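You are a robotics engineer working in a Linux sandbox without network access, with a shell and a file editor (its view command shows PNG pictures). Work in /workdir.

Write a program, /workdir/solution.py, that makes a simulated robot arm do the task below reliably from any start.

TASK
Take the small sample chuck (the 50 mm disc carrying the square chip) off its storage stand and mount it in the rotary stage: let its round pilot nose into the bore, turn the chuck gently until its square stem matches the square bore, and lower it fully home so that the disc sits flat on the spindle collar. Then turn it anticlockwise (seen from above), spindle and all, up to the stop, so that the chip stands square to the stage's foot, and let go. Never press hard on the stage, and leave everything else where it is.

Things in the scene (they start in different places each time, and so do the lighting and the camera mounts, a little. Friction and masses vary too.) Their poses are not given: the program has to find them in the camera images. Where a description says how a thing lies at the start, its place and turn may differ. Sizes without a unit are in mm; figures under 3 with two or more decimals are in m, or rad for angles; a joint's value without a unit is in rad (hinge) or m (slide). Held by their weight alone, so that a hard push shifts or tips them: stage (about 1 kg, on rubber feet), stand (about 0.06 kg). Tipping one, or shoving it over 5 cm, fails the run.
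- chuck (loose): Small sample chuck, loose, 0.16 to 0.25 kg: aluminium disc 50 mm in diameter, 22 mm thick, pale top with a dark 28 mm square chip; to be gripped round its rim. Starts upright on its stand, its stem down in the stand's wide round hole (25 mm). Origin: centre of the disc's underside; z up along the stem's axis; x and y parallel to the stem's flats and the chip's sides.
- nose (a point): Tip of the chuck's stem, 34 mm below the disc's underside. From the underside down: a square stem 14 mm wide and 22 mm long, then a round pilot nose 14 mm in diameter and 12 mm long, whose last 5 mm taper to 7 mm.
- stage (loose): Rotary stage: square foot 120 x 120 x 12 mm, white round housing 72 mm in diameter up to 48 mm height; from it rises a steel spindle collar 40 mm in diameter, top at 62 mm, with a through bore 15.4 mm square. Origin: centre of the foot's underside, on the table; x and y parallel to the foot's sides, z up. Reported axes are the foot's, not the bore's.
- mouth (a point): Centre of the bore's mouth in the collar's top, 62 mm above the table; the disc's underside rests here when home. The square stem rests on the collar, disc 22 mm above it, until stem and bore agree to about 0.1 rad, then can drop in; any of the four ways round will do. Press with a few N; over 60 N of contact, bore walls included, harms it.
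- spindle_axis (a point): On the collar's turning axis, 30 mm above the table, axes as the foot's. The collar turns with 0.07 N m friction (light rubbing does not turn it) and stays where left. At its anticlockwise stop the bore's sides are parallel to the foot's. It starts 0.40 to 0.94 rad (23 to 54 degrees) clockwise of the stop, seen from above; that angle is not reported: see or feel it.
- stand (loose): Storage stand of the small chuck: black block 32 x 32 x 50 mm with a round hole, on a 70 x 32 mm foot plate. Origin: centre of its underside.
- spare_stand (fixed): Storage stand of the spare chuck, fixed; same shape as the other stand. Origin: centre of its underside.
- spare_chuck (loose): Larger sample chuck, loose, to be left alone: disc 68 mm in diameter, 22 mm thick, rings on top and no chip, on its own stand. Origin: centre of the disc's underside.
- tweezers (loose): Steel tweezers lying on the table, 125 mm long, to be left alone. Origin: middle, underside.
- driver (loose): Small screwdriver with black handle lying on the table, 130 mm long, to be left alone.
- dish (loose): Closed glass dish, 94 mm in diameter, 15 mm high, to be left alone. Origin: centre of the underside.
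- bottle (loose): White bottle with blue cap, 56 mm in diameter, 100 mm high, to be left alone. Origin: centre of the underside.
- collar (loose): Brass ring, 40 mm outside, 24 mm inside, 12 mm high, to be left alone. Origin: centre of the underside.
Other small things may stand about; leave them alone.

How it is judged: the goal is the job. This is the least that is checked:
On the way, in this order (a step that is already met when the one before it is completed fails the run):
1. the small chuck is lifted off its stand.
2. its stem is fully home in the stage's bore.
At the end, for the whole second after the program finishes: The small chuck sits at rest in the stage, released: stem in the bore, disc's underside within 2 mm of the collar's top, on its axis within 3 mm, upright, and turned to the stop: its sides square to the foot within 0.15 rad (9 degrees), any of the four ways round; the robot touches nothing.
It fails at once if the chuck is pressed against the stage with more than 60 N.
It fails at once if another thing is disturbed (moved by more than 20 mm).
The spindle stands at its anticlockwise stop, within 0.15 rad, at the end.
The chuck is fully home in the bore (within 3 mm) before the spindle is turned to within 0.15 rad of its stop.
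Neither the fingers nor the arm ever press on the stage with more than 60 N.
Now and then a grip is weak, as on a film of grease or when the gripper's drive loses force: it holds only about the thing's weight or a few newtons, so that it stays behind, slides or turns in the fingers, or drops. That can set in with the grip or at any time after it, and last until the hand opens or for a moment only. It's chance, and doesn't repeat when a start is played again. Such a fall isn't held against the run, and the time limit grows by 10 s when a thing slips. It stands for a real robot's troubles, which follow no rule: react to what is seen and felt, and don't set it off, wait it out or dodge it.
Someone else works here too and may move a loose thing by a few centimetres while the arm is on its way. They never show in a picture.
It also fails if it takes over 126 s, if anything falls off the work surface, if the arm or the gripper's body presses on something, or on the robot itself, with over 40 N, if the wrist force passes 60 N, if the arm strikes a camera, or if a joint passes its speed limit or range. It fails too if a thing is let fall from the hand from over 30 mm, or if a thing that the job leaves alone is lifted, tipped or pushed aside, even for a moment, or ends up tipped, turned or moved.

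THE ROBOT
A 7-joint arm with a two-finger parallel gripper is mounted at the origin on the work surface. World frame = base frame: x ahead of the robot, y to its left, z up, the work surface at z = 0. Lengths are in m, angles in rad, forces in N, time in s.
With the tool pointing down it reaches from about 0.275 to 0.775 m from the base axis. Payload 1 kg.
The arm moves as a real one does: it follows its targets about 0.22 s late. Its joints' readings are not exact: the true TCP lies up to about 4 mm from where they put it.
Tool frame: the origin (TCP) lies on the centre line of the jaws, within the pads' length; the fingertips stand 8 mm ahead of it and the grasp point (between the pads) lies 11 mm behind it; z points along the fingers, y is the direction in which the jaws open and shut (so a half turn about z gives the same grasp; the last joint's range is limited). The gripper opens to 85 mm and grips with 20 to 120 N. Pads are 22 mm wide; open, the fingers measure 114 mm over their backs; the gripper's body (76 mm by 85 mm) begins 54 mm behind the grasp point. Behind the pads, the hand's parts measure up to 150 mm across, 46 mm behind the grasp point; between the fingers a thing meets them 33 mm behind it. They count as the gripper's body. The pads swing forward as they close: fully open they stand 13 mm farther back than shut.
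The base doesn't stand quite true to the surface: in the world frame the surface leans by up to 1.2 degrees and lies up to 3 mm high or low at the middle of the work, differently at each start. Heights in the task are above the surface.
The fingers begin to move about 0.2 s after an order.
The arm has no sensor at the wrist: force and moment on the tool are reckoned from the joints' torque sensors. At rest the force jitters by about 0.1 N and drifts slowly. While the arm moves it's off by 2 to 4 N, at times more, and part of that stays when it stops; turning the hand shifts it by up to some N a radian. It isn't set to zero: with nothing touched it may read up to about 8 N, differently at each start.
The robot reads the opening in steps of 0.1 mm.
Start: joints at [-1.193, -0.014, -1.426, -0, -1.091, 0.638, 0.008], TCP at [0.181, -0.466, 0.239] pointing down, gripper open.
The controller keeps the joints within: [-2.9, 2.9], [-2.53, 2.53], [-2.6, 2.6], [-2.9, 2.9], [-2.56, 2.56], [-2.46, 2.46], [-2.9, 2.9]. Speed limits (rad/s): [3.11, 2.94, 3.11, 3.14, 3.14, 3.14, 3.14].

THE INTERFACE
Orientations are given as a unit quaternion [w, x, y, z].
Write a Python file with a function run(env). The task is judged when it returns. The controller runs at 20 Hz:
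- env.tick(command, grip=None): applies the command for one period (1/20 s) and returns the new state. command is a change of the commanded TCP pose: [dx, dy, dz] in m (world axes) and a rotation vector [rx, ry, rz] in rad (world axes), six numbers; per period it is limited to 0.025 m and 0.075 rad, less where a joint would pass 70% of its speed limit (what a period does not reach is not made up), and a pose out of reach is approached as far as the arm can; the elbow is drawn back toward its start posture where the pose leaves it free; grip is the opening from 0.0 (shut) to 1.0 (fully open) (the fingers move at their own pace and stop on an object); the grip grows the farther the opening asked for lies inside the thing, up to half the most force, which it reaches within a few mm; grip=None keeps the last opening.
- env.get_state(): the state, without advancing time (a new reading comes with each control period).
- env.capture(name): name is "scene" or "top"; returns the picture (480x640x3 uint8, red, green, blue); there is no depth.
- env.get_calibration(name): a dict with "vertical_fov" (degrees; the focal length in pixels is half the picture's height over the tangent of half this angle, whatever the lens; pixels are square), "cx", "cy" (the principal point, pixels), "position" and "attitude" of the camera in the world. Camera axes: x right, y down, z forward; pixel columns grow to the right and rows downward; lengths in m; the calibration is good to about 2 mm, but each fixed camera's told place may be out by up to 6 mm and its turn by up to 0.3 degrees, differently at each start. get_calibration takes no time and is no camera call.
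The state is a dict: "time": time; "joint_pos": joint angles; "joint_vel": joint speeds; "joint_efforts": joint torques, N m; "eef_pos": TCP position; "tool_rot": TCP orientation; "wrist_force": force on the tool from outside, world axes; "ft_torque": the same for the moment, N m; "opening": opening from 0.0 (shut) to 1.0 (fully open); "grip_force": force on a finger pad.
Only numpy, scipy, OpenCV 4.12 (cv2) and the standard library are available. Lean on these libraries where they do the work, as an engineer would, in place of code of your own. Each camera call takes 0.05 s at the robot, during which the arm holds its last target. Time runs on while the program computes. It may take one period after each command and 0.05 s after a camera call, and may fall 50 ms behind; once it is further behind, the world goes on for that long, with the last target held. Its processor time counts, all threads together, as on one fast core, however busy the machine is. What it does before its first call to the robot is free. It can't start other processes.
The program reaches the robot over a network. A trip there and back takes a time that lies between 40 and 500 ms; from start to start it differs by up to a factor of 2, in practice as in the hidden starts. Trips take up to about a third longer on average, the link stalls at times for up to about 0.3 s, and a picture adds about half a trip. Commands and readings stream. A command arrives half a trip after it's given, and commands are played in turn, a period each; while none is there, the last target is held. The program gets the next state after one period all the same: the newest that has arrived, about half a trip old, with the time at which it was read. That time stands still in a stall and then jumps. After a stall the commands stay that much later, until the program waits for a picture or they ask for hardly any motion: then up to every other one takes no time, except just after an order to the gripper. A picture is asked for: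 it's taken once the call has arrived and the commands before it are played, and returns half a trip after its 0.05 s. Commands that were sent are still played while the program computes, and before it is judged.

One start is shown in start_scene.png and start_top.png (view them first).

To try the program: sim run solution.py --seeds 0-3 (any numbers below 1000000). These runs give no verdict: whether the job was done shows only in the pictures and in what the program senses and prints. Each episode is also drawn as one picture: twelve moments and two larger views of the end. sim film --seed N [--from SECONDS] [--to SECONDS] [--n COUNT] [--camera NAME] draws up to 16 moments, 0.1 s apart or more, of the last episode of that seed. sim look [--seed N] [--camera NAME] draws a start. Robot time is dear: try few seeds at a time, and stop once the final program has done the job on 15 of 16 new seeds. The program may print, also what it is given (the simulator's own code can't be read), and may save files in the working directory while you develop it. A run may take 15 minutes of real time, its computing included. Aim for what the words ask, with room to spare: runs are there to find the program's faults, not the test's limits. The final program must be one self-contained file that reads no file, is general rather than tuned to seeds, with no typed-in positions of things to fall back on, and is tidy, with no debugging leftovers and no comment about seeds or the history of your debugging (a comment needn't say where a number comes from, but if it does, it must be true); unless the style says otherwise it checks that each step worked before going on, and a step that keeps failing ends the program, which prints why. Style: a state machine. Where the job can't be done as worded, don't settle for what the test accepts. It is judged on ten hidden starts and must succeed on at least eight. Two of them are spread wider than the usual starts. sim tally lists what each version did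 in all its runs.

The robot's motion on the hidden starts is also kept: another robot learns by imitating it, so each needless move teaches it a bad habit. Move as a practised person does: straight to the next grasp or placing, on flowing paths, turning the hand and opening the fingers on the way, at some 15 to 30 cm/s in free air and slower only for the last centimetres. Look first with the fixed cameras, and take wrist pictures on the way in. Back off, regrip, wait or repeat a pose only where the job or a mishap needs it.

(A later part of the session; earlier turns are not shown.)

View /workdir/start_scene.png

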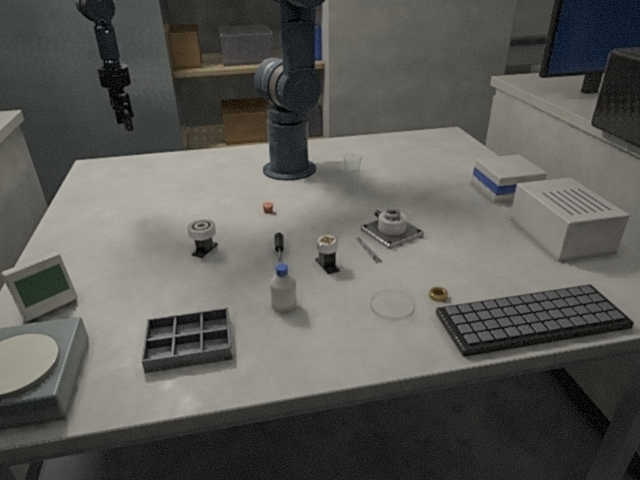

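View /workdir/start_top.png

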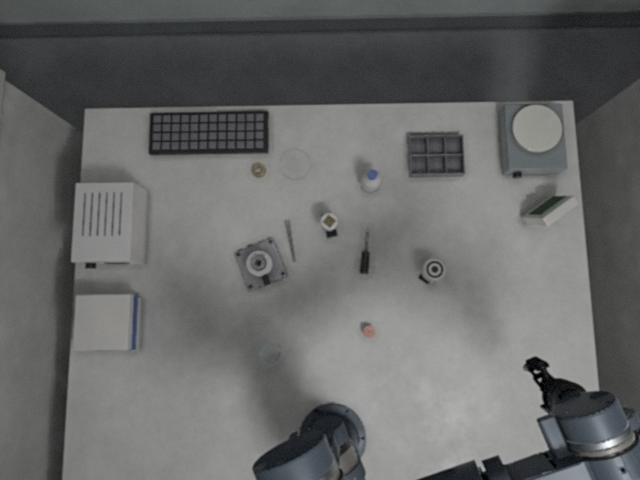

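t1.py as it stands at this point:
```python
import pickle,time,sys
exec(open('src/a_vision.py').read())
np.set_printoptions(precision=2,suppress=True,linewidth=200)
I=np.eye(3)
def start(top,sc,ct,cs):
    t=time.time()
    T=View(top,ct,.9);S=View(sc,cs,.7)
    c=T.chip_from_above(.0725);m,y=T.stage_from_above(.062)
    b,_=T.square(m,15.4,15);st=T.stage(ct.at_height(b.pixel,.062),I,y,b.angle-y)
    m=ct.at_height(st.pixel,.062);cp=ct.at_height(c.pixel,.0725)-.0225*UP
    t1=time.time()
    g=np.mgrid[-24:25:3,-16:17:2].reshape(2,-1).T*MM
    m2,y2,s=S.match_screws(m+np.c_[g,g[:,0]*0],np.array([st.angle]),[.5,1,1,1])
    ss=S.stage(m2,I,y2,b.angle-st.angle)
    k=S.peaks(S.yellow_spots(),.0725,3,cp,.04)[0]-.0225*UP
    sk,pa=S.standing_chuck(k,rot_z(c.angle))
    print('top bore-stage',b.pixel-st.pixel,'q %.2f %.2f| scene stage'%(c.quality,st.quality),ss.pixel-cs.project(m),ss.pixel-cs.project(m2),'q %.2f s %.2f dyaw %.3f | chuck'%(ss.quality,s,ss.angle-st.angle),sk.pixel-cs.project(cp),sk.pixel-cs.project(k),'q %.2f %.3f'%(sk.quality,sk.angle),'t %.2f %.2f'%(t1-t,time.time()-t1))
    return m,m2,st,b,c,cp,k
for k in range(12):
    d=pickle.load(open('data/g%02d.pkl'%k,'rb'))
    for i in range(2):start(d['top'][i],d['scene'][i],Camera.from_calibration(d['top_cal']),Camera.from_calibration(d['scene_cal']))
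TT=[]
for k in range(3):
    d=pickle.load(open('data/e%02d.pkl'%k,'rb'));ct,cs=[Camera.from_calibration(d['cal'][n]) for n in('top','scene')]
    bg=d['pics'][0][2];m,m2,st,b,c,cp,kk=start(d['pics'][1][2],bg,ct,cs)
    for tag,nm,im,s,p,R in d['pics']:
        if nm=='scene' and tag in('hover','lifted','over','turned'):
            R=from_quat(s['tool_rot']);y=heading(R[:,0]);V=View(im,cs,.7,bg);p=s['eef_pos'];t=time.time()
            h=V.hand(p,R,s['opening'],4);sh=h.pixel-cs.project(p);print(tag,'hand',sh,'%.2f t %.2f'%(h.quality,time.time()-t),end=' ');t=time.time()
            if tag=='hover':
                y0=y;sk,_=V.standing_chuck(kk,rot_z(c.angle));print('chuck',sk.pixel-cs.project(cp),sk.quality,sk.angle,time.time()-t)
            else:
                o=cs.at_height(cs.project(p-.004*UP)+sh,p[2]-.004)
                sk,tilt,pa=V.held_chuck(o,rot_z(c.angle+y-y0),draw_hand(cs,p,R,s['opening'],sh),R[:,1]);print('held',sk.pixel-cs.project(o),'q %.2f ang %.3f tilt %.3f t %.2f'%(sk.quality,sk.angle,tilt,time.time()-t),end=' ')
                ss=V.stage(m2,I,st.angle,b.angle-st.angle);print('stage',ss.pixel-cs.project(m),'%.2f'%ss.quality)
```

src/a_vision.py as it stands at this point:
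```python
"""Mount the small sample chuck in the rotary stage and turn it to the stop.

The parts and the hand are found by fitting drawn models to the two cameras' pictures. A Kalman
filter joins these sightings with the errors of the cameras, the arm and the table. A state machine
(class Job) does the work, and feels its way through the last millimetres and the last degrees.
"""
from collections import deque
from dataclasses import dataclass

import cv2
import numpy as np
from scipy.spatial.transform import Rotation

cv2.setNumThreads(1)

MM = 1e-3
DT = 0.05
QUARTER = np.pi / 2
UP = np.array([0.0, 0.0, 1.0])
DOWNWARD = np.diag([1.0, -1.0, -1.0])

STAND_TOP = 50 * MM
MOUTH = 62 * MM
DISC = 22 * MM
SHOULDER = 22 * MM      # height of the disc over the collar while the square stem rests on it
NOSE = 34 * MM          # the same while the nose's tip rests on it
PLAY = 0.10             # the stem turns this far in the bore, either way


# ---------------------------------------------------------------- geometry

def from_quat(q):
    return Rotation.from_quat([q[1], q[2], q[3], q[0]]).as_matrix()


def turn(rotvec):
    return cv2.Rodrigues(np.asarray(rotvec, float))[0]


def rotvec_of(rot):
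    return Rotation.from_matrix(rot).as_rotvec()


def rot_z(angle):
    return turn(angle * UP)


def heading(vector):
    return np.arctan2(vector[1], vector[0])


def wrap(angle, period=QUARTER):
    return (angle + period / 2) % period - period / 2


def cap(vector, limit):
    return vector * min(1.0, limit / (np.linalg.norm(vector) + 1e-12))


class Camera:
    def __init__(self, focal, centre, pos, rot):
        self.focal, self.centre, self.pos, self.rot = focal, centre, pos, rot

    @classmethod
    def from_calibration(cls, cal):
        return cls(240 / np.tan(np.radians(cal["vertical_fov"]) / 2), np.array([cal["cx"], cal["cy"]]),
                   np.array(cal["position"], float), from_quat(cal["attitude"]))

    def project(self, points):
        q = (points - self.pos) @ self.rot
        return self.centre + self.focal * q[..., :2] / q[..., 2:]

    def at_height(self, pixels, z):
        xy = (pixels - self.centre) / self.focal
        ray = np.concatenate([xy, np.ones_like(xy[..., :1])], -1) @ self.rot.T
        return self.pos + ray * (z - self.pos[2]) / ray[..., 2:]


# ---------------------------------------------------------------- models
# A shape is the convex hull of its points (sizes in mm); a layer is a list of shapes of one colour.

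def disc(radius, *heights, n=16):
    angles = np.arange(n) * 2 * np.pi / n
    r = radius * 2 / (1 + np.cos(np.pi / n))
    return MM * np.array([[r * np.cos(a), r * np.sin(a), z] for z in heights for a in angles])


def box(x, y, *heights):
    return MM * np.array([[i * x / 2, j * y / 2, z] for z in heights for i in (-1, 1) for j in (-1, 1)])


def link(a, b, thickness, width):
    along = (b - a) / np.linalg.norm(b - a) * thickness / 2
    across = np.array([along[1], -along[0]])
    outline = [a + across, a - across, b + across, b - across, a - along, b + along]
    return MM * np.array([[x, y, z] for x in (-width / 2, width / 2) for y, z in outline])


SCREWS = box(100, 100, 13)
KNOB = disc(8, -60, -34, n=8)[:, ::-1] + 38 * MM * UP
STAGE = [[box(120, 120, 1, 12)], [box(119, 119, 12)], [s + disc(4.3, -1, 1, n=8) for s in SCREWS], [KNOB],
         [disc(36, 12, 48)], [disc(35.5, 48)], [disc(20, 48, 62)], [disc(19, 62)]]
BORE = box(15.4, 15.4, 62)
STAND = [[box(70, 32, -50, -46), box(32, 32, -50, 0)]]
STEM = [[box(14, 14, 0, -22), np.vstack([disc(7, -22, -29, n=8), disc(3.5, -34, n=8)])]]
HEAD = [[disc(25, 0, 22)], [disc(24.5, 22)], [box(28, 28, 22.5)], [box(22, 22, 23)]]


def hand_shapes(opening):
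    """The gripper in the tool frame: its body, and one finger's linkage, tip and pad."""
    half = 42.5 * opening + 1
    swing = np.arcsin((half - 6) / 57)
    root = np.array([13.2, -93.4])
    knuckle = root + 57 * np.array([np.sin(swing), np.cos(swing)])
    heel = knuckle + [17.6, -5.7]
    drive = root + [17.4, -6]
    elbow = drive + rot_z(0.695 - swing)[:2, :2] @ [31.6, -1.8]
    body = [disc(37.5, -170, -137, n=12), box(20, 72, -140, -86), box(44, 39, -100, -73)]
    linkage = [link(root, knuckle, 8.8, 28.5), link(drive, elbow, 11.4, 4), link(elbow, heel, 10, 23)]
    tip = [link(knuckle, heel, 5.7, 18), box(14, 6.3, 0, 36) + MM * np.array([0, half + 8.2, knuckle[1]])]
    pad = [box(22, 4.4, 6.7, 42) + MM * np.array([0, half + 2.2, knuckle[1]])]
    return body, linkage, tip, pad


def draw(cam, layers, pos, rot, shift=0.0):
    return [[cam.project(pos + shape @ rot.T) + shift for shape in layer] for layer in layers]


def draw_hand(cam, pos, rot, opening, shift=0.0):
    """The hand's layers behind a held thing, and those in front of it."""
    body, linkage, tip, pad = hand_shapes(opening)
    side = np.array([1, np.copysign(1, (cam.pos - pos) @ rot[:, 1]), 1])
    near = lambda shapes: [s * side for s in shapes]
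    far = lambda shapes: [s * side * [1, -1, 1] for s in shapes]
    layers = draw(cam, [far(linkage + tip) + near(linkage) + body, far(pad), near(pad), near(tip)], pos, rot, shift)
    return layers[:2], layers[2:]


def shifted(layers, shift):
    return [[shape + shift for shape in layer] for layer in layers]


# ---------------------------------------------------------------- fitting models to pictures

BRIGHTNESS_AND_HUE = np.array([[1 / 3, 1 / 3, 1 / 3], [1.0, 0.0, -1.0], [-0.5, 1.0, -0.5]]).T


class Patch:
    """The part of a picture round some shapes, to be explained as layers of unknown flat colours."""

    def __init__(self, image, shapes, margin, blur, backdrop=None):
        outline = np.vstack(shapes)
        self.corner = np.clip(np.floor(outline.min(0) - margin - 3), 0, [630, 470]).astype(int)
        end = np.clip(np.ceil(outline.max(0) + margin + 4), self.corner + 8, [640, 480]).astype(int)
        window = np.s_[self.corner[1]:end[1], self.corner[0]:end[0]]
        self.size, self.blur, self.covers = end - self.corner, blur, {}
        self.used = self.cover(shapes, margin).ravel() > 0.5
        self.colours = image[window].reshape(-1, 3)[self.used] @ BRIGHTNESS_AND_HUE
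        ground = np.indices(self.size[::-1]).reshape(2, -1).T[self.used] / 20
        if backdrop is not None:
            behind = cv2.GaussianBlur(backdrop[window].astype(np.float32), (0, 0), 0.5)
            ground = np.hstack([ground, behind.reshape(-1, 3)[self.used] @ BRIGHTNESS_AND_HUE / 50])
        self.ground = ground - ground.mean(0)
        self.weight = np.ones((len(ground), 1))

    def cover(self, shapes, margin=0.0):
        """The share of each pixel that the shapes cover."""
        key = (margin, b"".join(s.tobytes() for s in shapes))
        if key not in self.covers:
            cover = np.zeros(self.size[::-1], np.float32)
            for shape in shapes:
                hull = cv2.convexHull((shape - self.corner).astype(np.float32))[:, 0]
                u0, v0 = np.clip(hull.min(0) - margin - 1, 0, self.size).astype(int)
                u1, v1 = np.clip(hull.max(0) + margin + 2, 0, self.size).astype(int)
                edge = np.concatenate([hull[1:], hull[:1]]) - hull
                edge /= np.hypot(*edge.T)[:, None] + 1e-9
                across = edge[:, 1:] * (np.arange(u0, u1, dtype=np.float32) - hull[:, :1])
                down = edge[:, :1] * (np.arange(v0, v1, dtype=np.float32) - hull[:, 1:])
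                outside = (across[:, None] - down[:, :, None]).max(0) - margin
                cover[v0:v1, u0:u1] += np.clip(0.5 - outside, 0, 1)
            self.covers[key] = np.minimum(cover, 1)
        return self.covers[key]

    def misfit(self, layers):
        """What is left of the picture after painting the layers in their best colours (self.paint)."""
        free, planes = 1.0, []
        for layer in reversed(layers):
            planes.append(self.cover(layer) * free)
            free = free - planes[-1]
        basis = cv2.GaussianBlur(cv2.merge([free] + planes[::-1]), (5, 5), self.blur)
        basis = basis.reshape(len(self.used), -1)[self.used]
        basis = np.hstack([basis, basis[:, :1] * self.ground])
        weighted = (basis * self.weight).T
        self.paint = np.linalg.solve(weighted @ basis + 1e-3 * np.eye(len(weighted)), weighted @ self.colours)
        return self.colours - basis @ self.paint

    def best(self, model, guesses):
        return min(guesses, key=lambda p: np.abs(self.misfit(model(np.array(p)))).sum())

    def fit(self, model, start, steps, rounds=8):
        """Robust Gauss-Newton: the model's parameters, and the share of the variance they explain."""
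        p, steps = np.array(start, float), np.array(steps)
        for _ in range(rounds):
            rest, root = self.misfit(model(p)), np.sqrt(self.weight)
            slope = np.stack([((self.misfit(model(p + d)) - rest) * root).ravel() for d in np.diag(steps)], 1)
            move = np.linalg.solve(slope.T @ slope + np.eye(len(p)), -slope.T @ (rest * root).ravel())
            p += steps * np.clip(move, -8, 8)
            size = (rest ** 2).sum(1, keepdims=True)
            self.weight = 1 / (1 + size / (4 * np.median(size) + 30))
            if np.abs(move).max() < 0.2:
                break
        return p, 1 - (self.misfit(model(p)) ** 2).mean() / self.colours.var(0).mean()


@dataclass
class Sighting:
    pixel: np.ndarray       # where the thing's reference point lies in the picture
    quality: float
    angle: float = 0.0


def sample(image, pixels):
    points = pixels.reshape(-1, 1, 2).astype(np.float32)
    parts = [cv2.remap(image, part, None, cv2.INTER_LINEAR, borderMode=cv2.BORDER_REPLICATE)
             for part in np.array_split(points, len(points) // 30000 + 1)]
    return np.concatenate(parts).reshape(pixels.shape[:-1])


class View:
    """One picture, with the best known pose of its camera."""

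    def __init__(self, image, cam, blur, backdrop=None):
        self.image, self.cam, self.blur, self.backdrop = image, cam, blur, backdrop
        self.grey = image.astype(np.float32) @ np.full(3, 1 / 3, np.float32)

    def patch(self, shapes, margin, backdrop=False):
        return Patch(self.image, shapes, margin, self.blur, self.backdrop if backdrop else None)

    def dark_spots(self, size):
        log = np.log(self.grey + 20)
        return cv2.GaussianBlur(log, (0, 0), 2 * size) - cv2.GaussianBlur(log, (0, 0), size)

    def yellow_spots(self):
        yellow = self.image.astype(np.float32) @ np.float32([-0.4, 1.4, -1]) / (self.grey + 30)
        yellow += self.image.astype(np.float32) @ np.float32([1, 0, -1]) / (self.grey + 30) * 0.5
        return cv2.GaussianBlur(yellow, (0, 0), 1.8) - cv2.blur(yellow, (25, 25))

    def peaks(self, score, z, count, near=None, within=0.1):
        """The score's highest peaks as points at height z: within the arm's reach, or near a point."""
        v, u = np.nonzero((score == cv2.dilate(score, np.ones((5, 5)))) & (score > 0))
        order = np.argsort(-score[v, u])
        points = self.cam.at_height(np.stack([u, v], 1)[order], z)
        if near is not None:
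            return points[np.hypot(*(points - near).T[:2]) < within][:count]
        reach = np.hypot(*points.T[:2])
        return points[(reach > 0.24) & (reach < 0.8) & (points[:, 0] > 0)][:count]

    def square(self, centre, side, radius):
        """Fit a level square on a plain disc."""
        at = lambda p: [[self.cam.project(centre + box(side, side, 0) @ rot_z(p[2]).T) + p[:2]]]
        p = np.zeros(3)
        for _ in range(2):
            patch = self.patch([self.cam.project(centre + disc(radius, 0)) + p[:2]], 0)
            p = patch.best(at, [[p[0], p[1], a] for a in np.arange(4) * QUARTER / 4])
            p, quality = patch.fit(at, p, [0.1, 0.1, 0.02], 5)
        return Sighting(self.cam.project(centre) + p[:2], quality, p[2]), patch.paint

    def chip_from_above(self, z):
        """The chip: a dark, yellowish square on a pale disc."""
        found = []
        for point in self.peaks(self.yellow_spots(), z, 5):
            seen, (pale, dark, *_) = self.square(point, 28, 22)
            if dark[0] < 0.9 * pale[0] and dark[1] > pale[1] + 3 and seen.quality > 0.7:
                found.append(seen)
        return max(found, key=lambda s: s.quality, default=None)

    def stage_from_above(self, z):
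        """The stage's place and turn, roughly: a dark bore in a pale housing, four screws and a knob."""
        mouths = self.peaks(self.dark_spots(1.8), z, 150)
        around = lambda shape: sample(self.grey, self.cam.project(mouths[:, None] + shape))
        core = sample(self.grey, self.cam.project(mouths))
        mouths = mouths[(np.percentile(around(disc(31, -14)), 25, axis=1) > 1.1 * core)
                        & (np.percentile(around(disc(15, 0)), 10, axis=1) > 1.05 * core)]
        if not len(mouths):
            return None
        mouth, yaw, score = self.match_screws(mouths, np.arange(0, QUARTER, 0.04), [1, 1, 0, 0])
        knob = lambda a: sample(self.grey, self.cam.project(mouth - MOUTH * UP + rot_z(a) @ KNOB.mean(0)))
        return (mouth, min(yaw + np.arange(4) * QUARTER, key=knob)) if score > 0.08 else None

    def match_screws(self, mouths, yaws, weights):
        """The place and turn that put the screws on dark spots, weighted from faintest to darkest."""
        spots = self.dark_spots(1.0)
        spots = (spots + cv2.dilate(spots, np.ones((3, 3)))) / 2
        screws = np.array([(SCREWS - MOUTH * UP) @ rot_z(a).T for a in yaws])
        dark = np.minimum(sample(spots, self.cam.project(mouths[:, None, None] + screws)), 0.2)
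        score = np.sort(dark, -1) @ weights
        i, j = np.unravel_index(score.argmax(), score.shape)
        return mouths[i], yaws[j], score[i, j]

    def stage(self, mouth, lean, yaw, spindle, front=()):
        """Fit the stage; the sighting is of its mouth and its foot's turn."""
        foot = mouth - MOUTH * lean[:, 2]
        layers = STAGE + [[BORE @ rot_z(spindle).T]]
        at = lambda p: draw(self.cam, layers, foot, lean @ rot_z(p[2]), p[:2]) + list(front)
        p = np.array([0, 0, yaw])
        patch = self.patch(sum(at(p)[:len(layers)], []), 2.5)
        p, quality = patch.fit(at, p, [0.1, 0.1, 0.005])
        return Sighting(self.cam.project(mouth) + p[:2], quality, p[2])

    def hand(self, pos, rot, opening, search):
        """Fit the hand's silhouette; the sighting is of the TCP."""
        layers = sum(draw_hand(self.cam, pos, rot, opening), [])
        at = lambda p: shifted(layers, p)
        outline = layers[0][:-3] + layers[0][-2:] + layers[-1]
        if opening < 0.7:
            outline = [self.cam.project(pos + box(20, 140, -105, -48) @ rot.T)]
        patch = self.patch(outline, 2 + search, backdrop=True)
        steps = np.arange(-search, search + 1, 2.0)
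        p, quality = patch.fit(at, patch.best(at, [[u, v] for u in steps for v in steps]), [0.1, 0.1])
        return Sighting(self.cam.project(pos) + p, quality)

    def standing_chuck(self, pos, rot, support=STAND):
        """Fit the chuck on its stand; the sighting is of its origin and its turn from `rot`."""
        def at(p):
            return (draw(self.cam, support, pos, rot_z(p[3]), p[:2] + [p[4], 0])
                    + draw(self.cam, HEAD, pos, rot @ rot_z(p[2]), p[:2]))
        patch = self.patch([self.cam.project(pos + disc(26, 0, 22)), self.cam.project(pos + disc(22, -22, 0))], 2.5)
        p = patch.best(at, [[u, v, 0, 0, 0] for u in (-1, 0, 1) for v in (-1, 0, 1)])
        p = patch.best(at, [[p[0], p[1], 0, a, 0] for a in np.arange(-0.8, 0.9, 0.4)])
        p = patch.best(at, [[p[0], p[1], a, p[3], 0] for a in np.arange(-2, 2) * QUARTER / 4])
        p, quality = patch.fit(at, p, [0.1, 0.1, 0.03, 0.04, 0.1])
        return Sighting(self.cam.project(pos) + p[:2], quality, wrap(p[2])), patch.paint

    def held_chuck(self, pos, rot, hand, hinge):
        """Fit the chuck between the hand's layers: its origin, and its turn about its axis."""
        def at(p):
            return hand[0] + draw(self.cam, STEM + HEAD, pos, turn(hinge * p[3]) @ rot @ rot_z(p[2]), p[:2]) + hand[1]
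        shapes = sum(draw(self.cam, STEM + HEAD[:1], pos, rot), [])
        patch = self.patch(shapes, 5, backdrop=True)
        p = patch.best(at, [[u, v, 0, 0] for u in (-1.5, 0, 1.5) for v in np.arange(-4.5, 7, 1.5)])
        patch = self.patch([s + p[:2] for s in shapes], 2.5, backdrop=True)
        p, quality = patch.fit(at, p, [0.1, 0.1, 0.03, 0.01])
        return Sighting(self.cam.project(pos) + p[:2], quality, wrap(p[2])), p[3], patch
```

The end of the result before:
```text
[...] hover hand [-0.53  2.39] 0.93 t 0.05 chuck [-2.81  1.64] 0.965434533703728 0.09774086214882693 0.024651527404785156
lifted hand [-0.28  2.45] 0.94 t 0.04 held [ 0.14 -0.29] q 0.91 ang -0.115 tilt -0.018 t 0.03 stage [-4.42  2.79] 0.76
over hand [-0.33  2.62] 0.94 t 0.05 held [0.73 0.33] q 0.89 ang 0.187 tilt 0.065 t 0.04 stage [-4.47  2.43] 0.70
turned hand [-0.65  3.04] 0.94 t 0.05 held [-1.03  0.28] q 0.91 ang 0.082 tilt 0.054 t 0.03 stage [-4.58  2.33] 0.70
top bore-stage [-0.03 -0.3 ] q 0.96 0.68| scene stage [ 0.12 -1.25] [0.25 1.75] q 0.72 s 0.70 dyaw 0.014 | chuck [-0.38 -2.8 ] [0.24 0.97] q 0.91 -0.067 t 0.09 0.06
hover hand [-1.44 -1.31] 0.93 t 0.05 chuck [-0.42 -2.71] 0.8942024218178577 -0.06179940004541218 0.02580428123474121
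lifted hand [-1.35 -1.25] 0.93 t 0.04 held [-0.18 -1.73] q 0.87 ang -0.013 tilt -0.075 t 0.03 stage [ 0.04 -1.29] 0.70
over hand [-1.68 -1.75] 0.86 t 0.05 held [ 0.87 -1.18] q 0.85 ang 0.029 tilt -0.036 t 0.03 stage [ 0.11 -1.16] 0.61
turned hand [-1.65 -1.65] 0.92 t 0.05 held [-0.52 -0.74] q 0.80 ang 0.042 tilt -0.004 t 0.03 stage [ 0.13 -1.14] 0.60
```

```bash
cd /workdir; python3 - <<'E'
s=open('src/a_vision.py').read()
a=s.index("        yellow = self.image.astype");b=s.index("    def peaks")
s=s[:a]+"""        yellow = self.image.astype(np.float32) @ np.float32([-0.25, 1.25, -1]) / (self.grey + 30)
        yellow = np.maximum(yellow - cv2.blur(np.maximum(yellow, -0.03), (41, 41)), -0.02)
        return cv2.GaussianBlur(yellow, (0, 0), 1.8)

"""+s[b:]
a=s.index("    def hand(self");b=s.index("    def standing_chuck")
s=s[:a]+'''    def hand(self, pos, rot, opening, search):
        """Fit the silhouette of the hand's linkage; the sighting is of the TCP."""
        layers = sum(draw_hand(self.cam, pos, rot, opening), [])
        at = lambda p: shifted(layers, p)
        outline = layers[0][:-3] if opening > 0.7 else [self.cam.project(pos + box(20, 140, -105, -48) @ rot.T)]
        steps = np.arange(-search, search + 1, 2.0)
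        p = np.zeros(2)
        if search:
            p = np.array(self.patch(outline, 2 + search, True).best(at, [[u, v] for u in steps for v in steps]))
        p, quality = self.patch([s + p for s in outline], 3, True).fit(at, p, [0.1, 0.1])
        return Sighting(self.cam.project(pos) + p, quality)

'''+s[b:]
a=s.index("    def held_chuck")
s=s[:a]+'''    def held_chuck(self, pos, rot, hand):
        """Fit the chuck between the hand's layers; the sighting is of its origin and its turn from `rot`."""
        at = lambda p: hand[0] + draw(self.cam, STEM + HEAD, pos, rot @ rot_z(p[2]), p[:2]) + hand[1]
        shapes = sum(draw(self.cam, STEM + HEAD[:1], pos, rot), [])
        patch = self.patch(shapes, 5, backdrop=True)
        p = patch.best(at, [[u, v, 0] for u in (-1.5, 0, 1.5) for v in np.arange(-4.5, 7, 1.5)])
        patch = self.patch([s + p[:2] for s in shapes], 2.5, backdrop=True)
        p, quality = patch.fit(at, p, [0.1, 0.1, 0.03])
        return Sighting(self.cam.project(pos) + p[:2], quality, wrap(p[2])), patch.paint[3:]
'''
open('src/a_vision.py','w').write(s)
E
cat > src/b_belief.py <<'E'


# ---------------------------------------------------------------- what is believed about the scene

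class Belief:
    """A Kalman filter over the places of the parts and the errors of cameras, arm and table.

    Its frame is the world frame; the arm's readings differ from it by `arm_error`.
    """

    SPREAD = {
        "top": [3 * MM] * 3 + [0.0026] * 3,             # shift and turn of a camera
        "scene": [3 * MM] * 3 + [0.0026] * 3,
        "arm": [1.5 * MM] * 3 + [0.003] * 3,            # radial, sideways, up; and their growth with reach
        "table": [2.5 * MM, 0.009, 0.009],              # height and slopes
        "stage": [0.1] * 2,
        "chuck": [0.1] * 2,                             # while it stands on something
        "held": [0.1] * 3,                              # the chuck's origin in the tool frame
    }

    def __init__(self, cameras):
        self.told = cameras
        ends = np.cumsum([len(v) for v in self.SPREAD.values()])
        self.part = {k: slice(e - len(v), e) for (k, v), e in zip(self.SPREAD.items(), ends)}
        self.x = np.zeros(ends[-1])
        self.cov = np.diag(np.concatenate(list(self.SPREAD.values())) ** 2)

    def __getitem__(self, name):
        return self.x[self.part[name]]

    def reset(self, name, value, spread=0.05):
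        part = self.part[name]
        self.x[part] = value
        self.cov[part, :] = self.cov[:, part] = 0
        self.loosen(name, spread)

    def loosen(self, name, spread):
        part = self.part[name]
        self.cov[part, part] += np.eye(part.stop - part.start) * np.square(spread)

    def observe(self, predict, value, noise):
        """Take in that `predict()`, a function of this belief, was measured as `value`."""
        before, expected = self.x.copy(), np.atleast_1d(predict())
        slope = np.empty((len(expected), len(before)))
        for i, step in enumerate(np.eye(len(before)) * 1e-5):
            self.x = before + step
            slope[:, i] = (predict() - expected) / 1e-5
        total = slope @ self.cov @ slope.T + np.eye(len(expected)) * np.square(noise)
        gain = self.cov @ slope.T @ np.linalg.inv(total)
        self.x = before + gain @ (value - expected)
        self.cov = self.cov - gain @ total @ gain.T

    def see(self, camera, point, pixel, noise):
        self.observe(lambda: self.camera(camera).project(point()), pixel, noise)

    def camera(self, name):
        told, error = self.told[name], self[name]
        return Camera(told.focal, told.centre, told.pos + error[:3], turn(error[3:]) @ told.rot)

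    def arm_error(self, pos):
        return rot_z(heading(pos)) @ (self["arm"][:3] + self["arm"][3:] * (np.hypot(*pos[:2]) - 0.5))

    def tcp(self, reading):
        return reading + self.arm_error(reading)

    def reading(self, point):
        return point - self.arm_error(point)

    def lean(self):
        """The rotation from level to the table's plane."""
        return turn([self["table"][2], -self["table"][1], 0])

    def over_table(self, xy, height):
        z = self["table"] @ [1, xy[0] - 0.5, xy[1]]
        return np.array([xy[0], xy[1], z + height])

    def mouth(self):
        return self.over_table(self["stage"], MOUTH)

    def chuck(self, height):
        return self.over_table(self["chuck"], height)

    def held(self, pos, rot):
        return self.tcp(pos) + rot @ self["held"]
E
cat > t2.py <<'E'
import pickle,time,sys
exec(open('src/a_vision.py').read());exec(open('src/b_belief.py').read())
np.set_printoptions(precision=2,suppress=True,linewidth=200)
I=np.eye(3)
for k in range(12):
    d=pickle.load(open('data/g%02d.pkl'%k,'rb'));s=d['state'];ct=Camera.from_calibration(d['top_cal'])
    for i in range(2):
        h=View(d['top'][i],ct,.9).hand(s['eef_pos'],from_quat(s['tool_rot']),1,4);print(h.pixel-ct.project(s['eef_pos']),'%.2f'%h.quality,end=' ')
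    print()
for usetop in(0,1):
 for k in range(3):
    d=pickle.load(open('data/e%02d.pkl'%k,'rb'));B=Belief({n:Camera.from_calibration(d['cal'][n]) for n in('top','scene')})
    P={(t,n):(im,s) for t,n,im,s,*_ in d['pics']};bg=P['start','scene'][0]
    im,s=P['start','top'];T=View(im,B.camera('top'),.9);ct=T.cam
    c=T.chip_from_above(.0725);m,y=T.stage_from_above(.062)
    b,_=T.square(m,15.4,15);st=T.stage(ct.at_height(b.pixel,.062),I,y,b.angle-y)
    B.reset('stage',ct.at_height(st.pixel,.062)[:2]);B.reset('chuck',ct.at_height(c.pixel,.0725)[:2])
    B.see('top',B.mouth,st.pixel,.2);B.see('top',lambda:B.chuck(.0725),c.pixel,.15)
    if usetop:
        h=T.hand(s['eef_pos'],from_quat(s['tool_rot']),1,4);B.see('top',lambda:B.tcp(s['eef_pos']),h.pixel,.5)
    def hand(tag,search):
        im,s=P[tag,'scene'];V=View(im,B.camera('scene'),.7,bg);p,R=s['eef_pos'],from_quat(s['tool_rot'])
        h=V.hand(B.tcp(p),R,s['opening'],search);B.see('scene',lambda:B.tcp(p),h.pixel,.25);return V,p,R,s,h
    V,p,R,s,h=hand('hover',4);y0=heading(R[:,0])
    kk=V.peaks(V.yellow_spots(),.0725,3,B.chuck(0),.04)[0]-.0225*UP
    sk,_=V.standing_chuck(kk,rot_z(c.angle));B.see('scene',lambda:B.chuck(.05),sk.pixel,.2)
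    s=P['around','scene'][1];p,R=s['eef_pos'],from_quat(s['tool_rot'])
    B.reset('held',0);B.observe(lambda:((B.held(p,R)-B.chuck(.05))@R)[::2],0,.0004);B.observe(lambda:B['held'][1],0,.0003)
    print('pre',B['held']*1e3,np.sqrt(np.diag(B.cov))[-3:]*1e3,end=' ')
    for tag in('over','turned'):
        V,p,R,s,h=hand(tag,2)
        sh=h.pixel-V.cam.project(B.tcp(p))
        sk,_=V.held_chuck(B.held(p,R),rot_z(c.angle+heading(R[:,0])-y0),draw_hand(V.cam,B.tcp(p),R,s['opening'],sh))
        B.see('scene',lambda:B.held(p,R),sk.pixel,.25)
        g=np.mgrid[-24:25:3,-16:17:2].reshape(2,-1).T*MM
        m2,y2,_=V.match_screws(B.mouth()+np.c_[g,g[:,0]*0],np.array([st.angle]),[.5,1,1,1])
        ss=V.stage(m2,B.lean(),y2,b.angle-st.angle);B.see('scene',B.mouth,ss.pixel,.25)
        s=P['touch','scene'][1]
        print('|',tag,B['held']*1e3,'%.2f'%sk.angle,'touch',(B.held(s['eef_pos'],from_quat(s['tool_rot']))-B.mouth()-.034*UP)*1e3,end=' ')
    print(B['table']*[1e3,57,57])
E
OMP_NUM_THREADS=1 python3 t2.py;OMP_NUM_THREADS=1 python3 t1.py 2>&1| head -24 | cut -d'|' -f3 | awk 'NR%2'
```

```text
[ 2.94 -0.04] 0.57 [3.24 0.01] 0.56 
[-0.2  -1.89] 0.48 [-0.21 -1.9 ] 0.48 
[ 0.76 -2.64] 0.63 [ 0.75 -2.63] 0.63 
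[-3.7   1.47] 0.64 [-3.71  1.48] 0.64 
[-0.52  0.91] 0.58 [-0.54  0.88] 0.64 
[-0.45  2.54] 0.67 [-0.46  2.54] 0.67 
[2.11 0.46] 0.72 [2.72 0.84] 0.69 
[1.71 0.29] 0.60 [1.72 0.29] 0.60 
[-0.81 -2.74] 0.57 [-0.61 -2.78] 0.56 
[1.8  0.36] 0.68 [1.98 0.39] 0.68 
[0.19 0.09] 0.73 [0.18 0.1 ] 0.73 
[1.66 2.56] 0.67 [1.81 2.51] 0.66 
pre [-7.03 -0.    0.35] [3.62 0.3  2.08] | over [-6.07  0.02  0.17] 0.07 touch [14.02 -3.32  1.48] | turned [-6.85 -0.13  0.55] -0.05 touch [14.06 -3.52  1.42] [ 2.35 -0.19  0.9 ]
pre [-0.19 -0.    3.55] [4.4  0.3  2.18] | over [3.98 0.02 2.58] 0.17 touch [18.12  9.81  0.08] | turned [4.8  0.04 2.38] -0.02 touch [18.37 10.09 -0.25] [ 1.02 -0.03  0.06]
pre [-3.44  0.    2.86] [3.63 0.3  2.13] | over [ 2.58 -0.06 -0.14] 0.04 touch [13.65 -2.13  0.77] | turned [ 2.91 -0.06 -0.19] 0.02 touch [13.63 -2.3   0.73] [ 2.5  -0.56 -0.68]
pre [-5.9  -0.   -0.22] [2.44 0.3  1.57] | over [-5.77  0.03  0.04] 0.07 touch [14.08 -3.28  1.59] | turned [-6.67 -0.15  0.48] -0.05 touch [13.83 -3.41  1.41] [ 2.55 -0.21  0.9 ]
pre [ 4.57 -0.    1.5 ] [3.22 0.3  1.73] | over [5.01 0.08 2.21] 0.17 touch [15.7   9.67 -0.86] | turned [5.07 0.03 2.34] -0.02 touch [15.77  9.86 -1.43] [ 1.58 -0.05 -0.04]
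pre [ 3.23 -0.   -0.12] [1.87 0.3  1.35] | over [ 3.54  0.   -0.31] -0.03 touch [13.92 -2.1   0.76] | turned [ 3.08 -0.06 -0.05] 0.02 touch [13.93 -2.34  0.81] [ 2.33 -0.59 -0.69]
 chuck [0.69 1.74] [-0.72  0.39] q 0.93 -0.038 t 0.08 0.06
 chuck [-0.9  -5.59] [-0.19  1.01] q 0.93 0.007 t 0.07 0.05
 chuck [1.3  1.04] [0.   0.29] q 0.93 0.019 t 0.07 0.06
 chuck [-2.8   1.65] [ 0.35 -0.08] q 0.97 0.103 t 0.08 0.06
 chuck [-1.22  0.24] [ 0.09 -0.22] q 0.92 0.038 t 0.08 0.06
 chuck [-0.39 -2.79] [0.23 0.97] q 0.91 -0.074 t 0.08 0.06
 chuck [0.9  0.26] [-0.03  0.84] q 0.90 -0.016 t 0.07 0.06
 chuck [ 1.73 -2.37] [-0.36  0.42] q 0.79 0.015 t 0.07 0.05
 chuck [-0.63 -1.96] [0.09 0.62] q 0.52 0.056 t 0.07 0.07
 chuck [1.71 2.06] [ 0.11 -0.34] q 0.94 0.006 t 0.09 0.05
 chuck [2.39 0.22] [0.14 0.47] q 0.78 -0.000 t 0.06 0.06
 chuck [-1.55  1.55] [0.68 0.61] q 0.78 -0.065 t 0.09 0.05
```

```bash
cd /workdir; cat > t3.py <<'E'
import pickle,time,sys
exec(open('src/a_vision.py').read())
TT=[]
for k in range(8):
    d=pickle.load(open('data/g%02d.pkl'%k,'rb'));s=d['state'];ct=Camera.from_calibration(d['top_cal'])
    p,R=s['eef_pos'],from_quat(s['tool_rot']);im=d['top'][0]
    h=View(im,ct,.9).hand(p,R,1,4);L=sum(draw_hand(ct,p,R,1,h.pixel-ct.project(p)),[])
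    u,v=h.pixel.astype(int)-[22,25];z=cv2.resize((255*(im[v:v+60,u:u+60,::-1]/150.)**.6).clip(0,255).astype(np.uint8),None,fx=8,fy=8,interpolation=cv2.INTER_CUBIC)
    if k%2:
      for l in L:
        for sh in l:cv2.polylines(z,[cv2.convexHull(((sh-[u,v]+.5)*8).astype(np.int32))],True,(0,255,0),1)
    TT.append(z)
cv2.imwrite('z.png',cv2.vconcat([cv2.hconcat(TT[:4]),cv2.hconcat(TT[4:])]))
E
python3 t3.py
```

View /workdir/z.png

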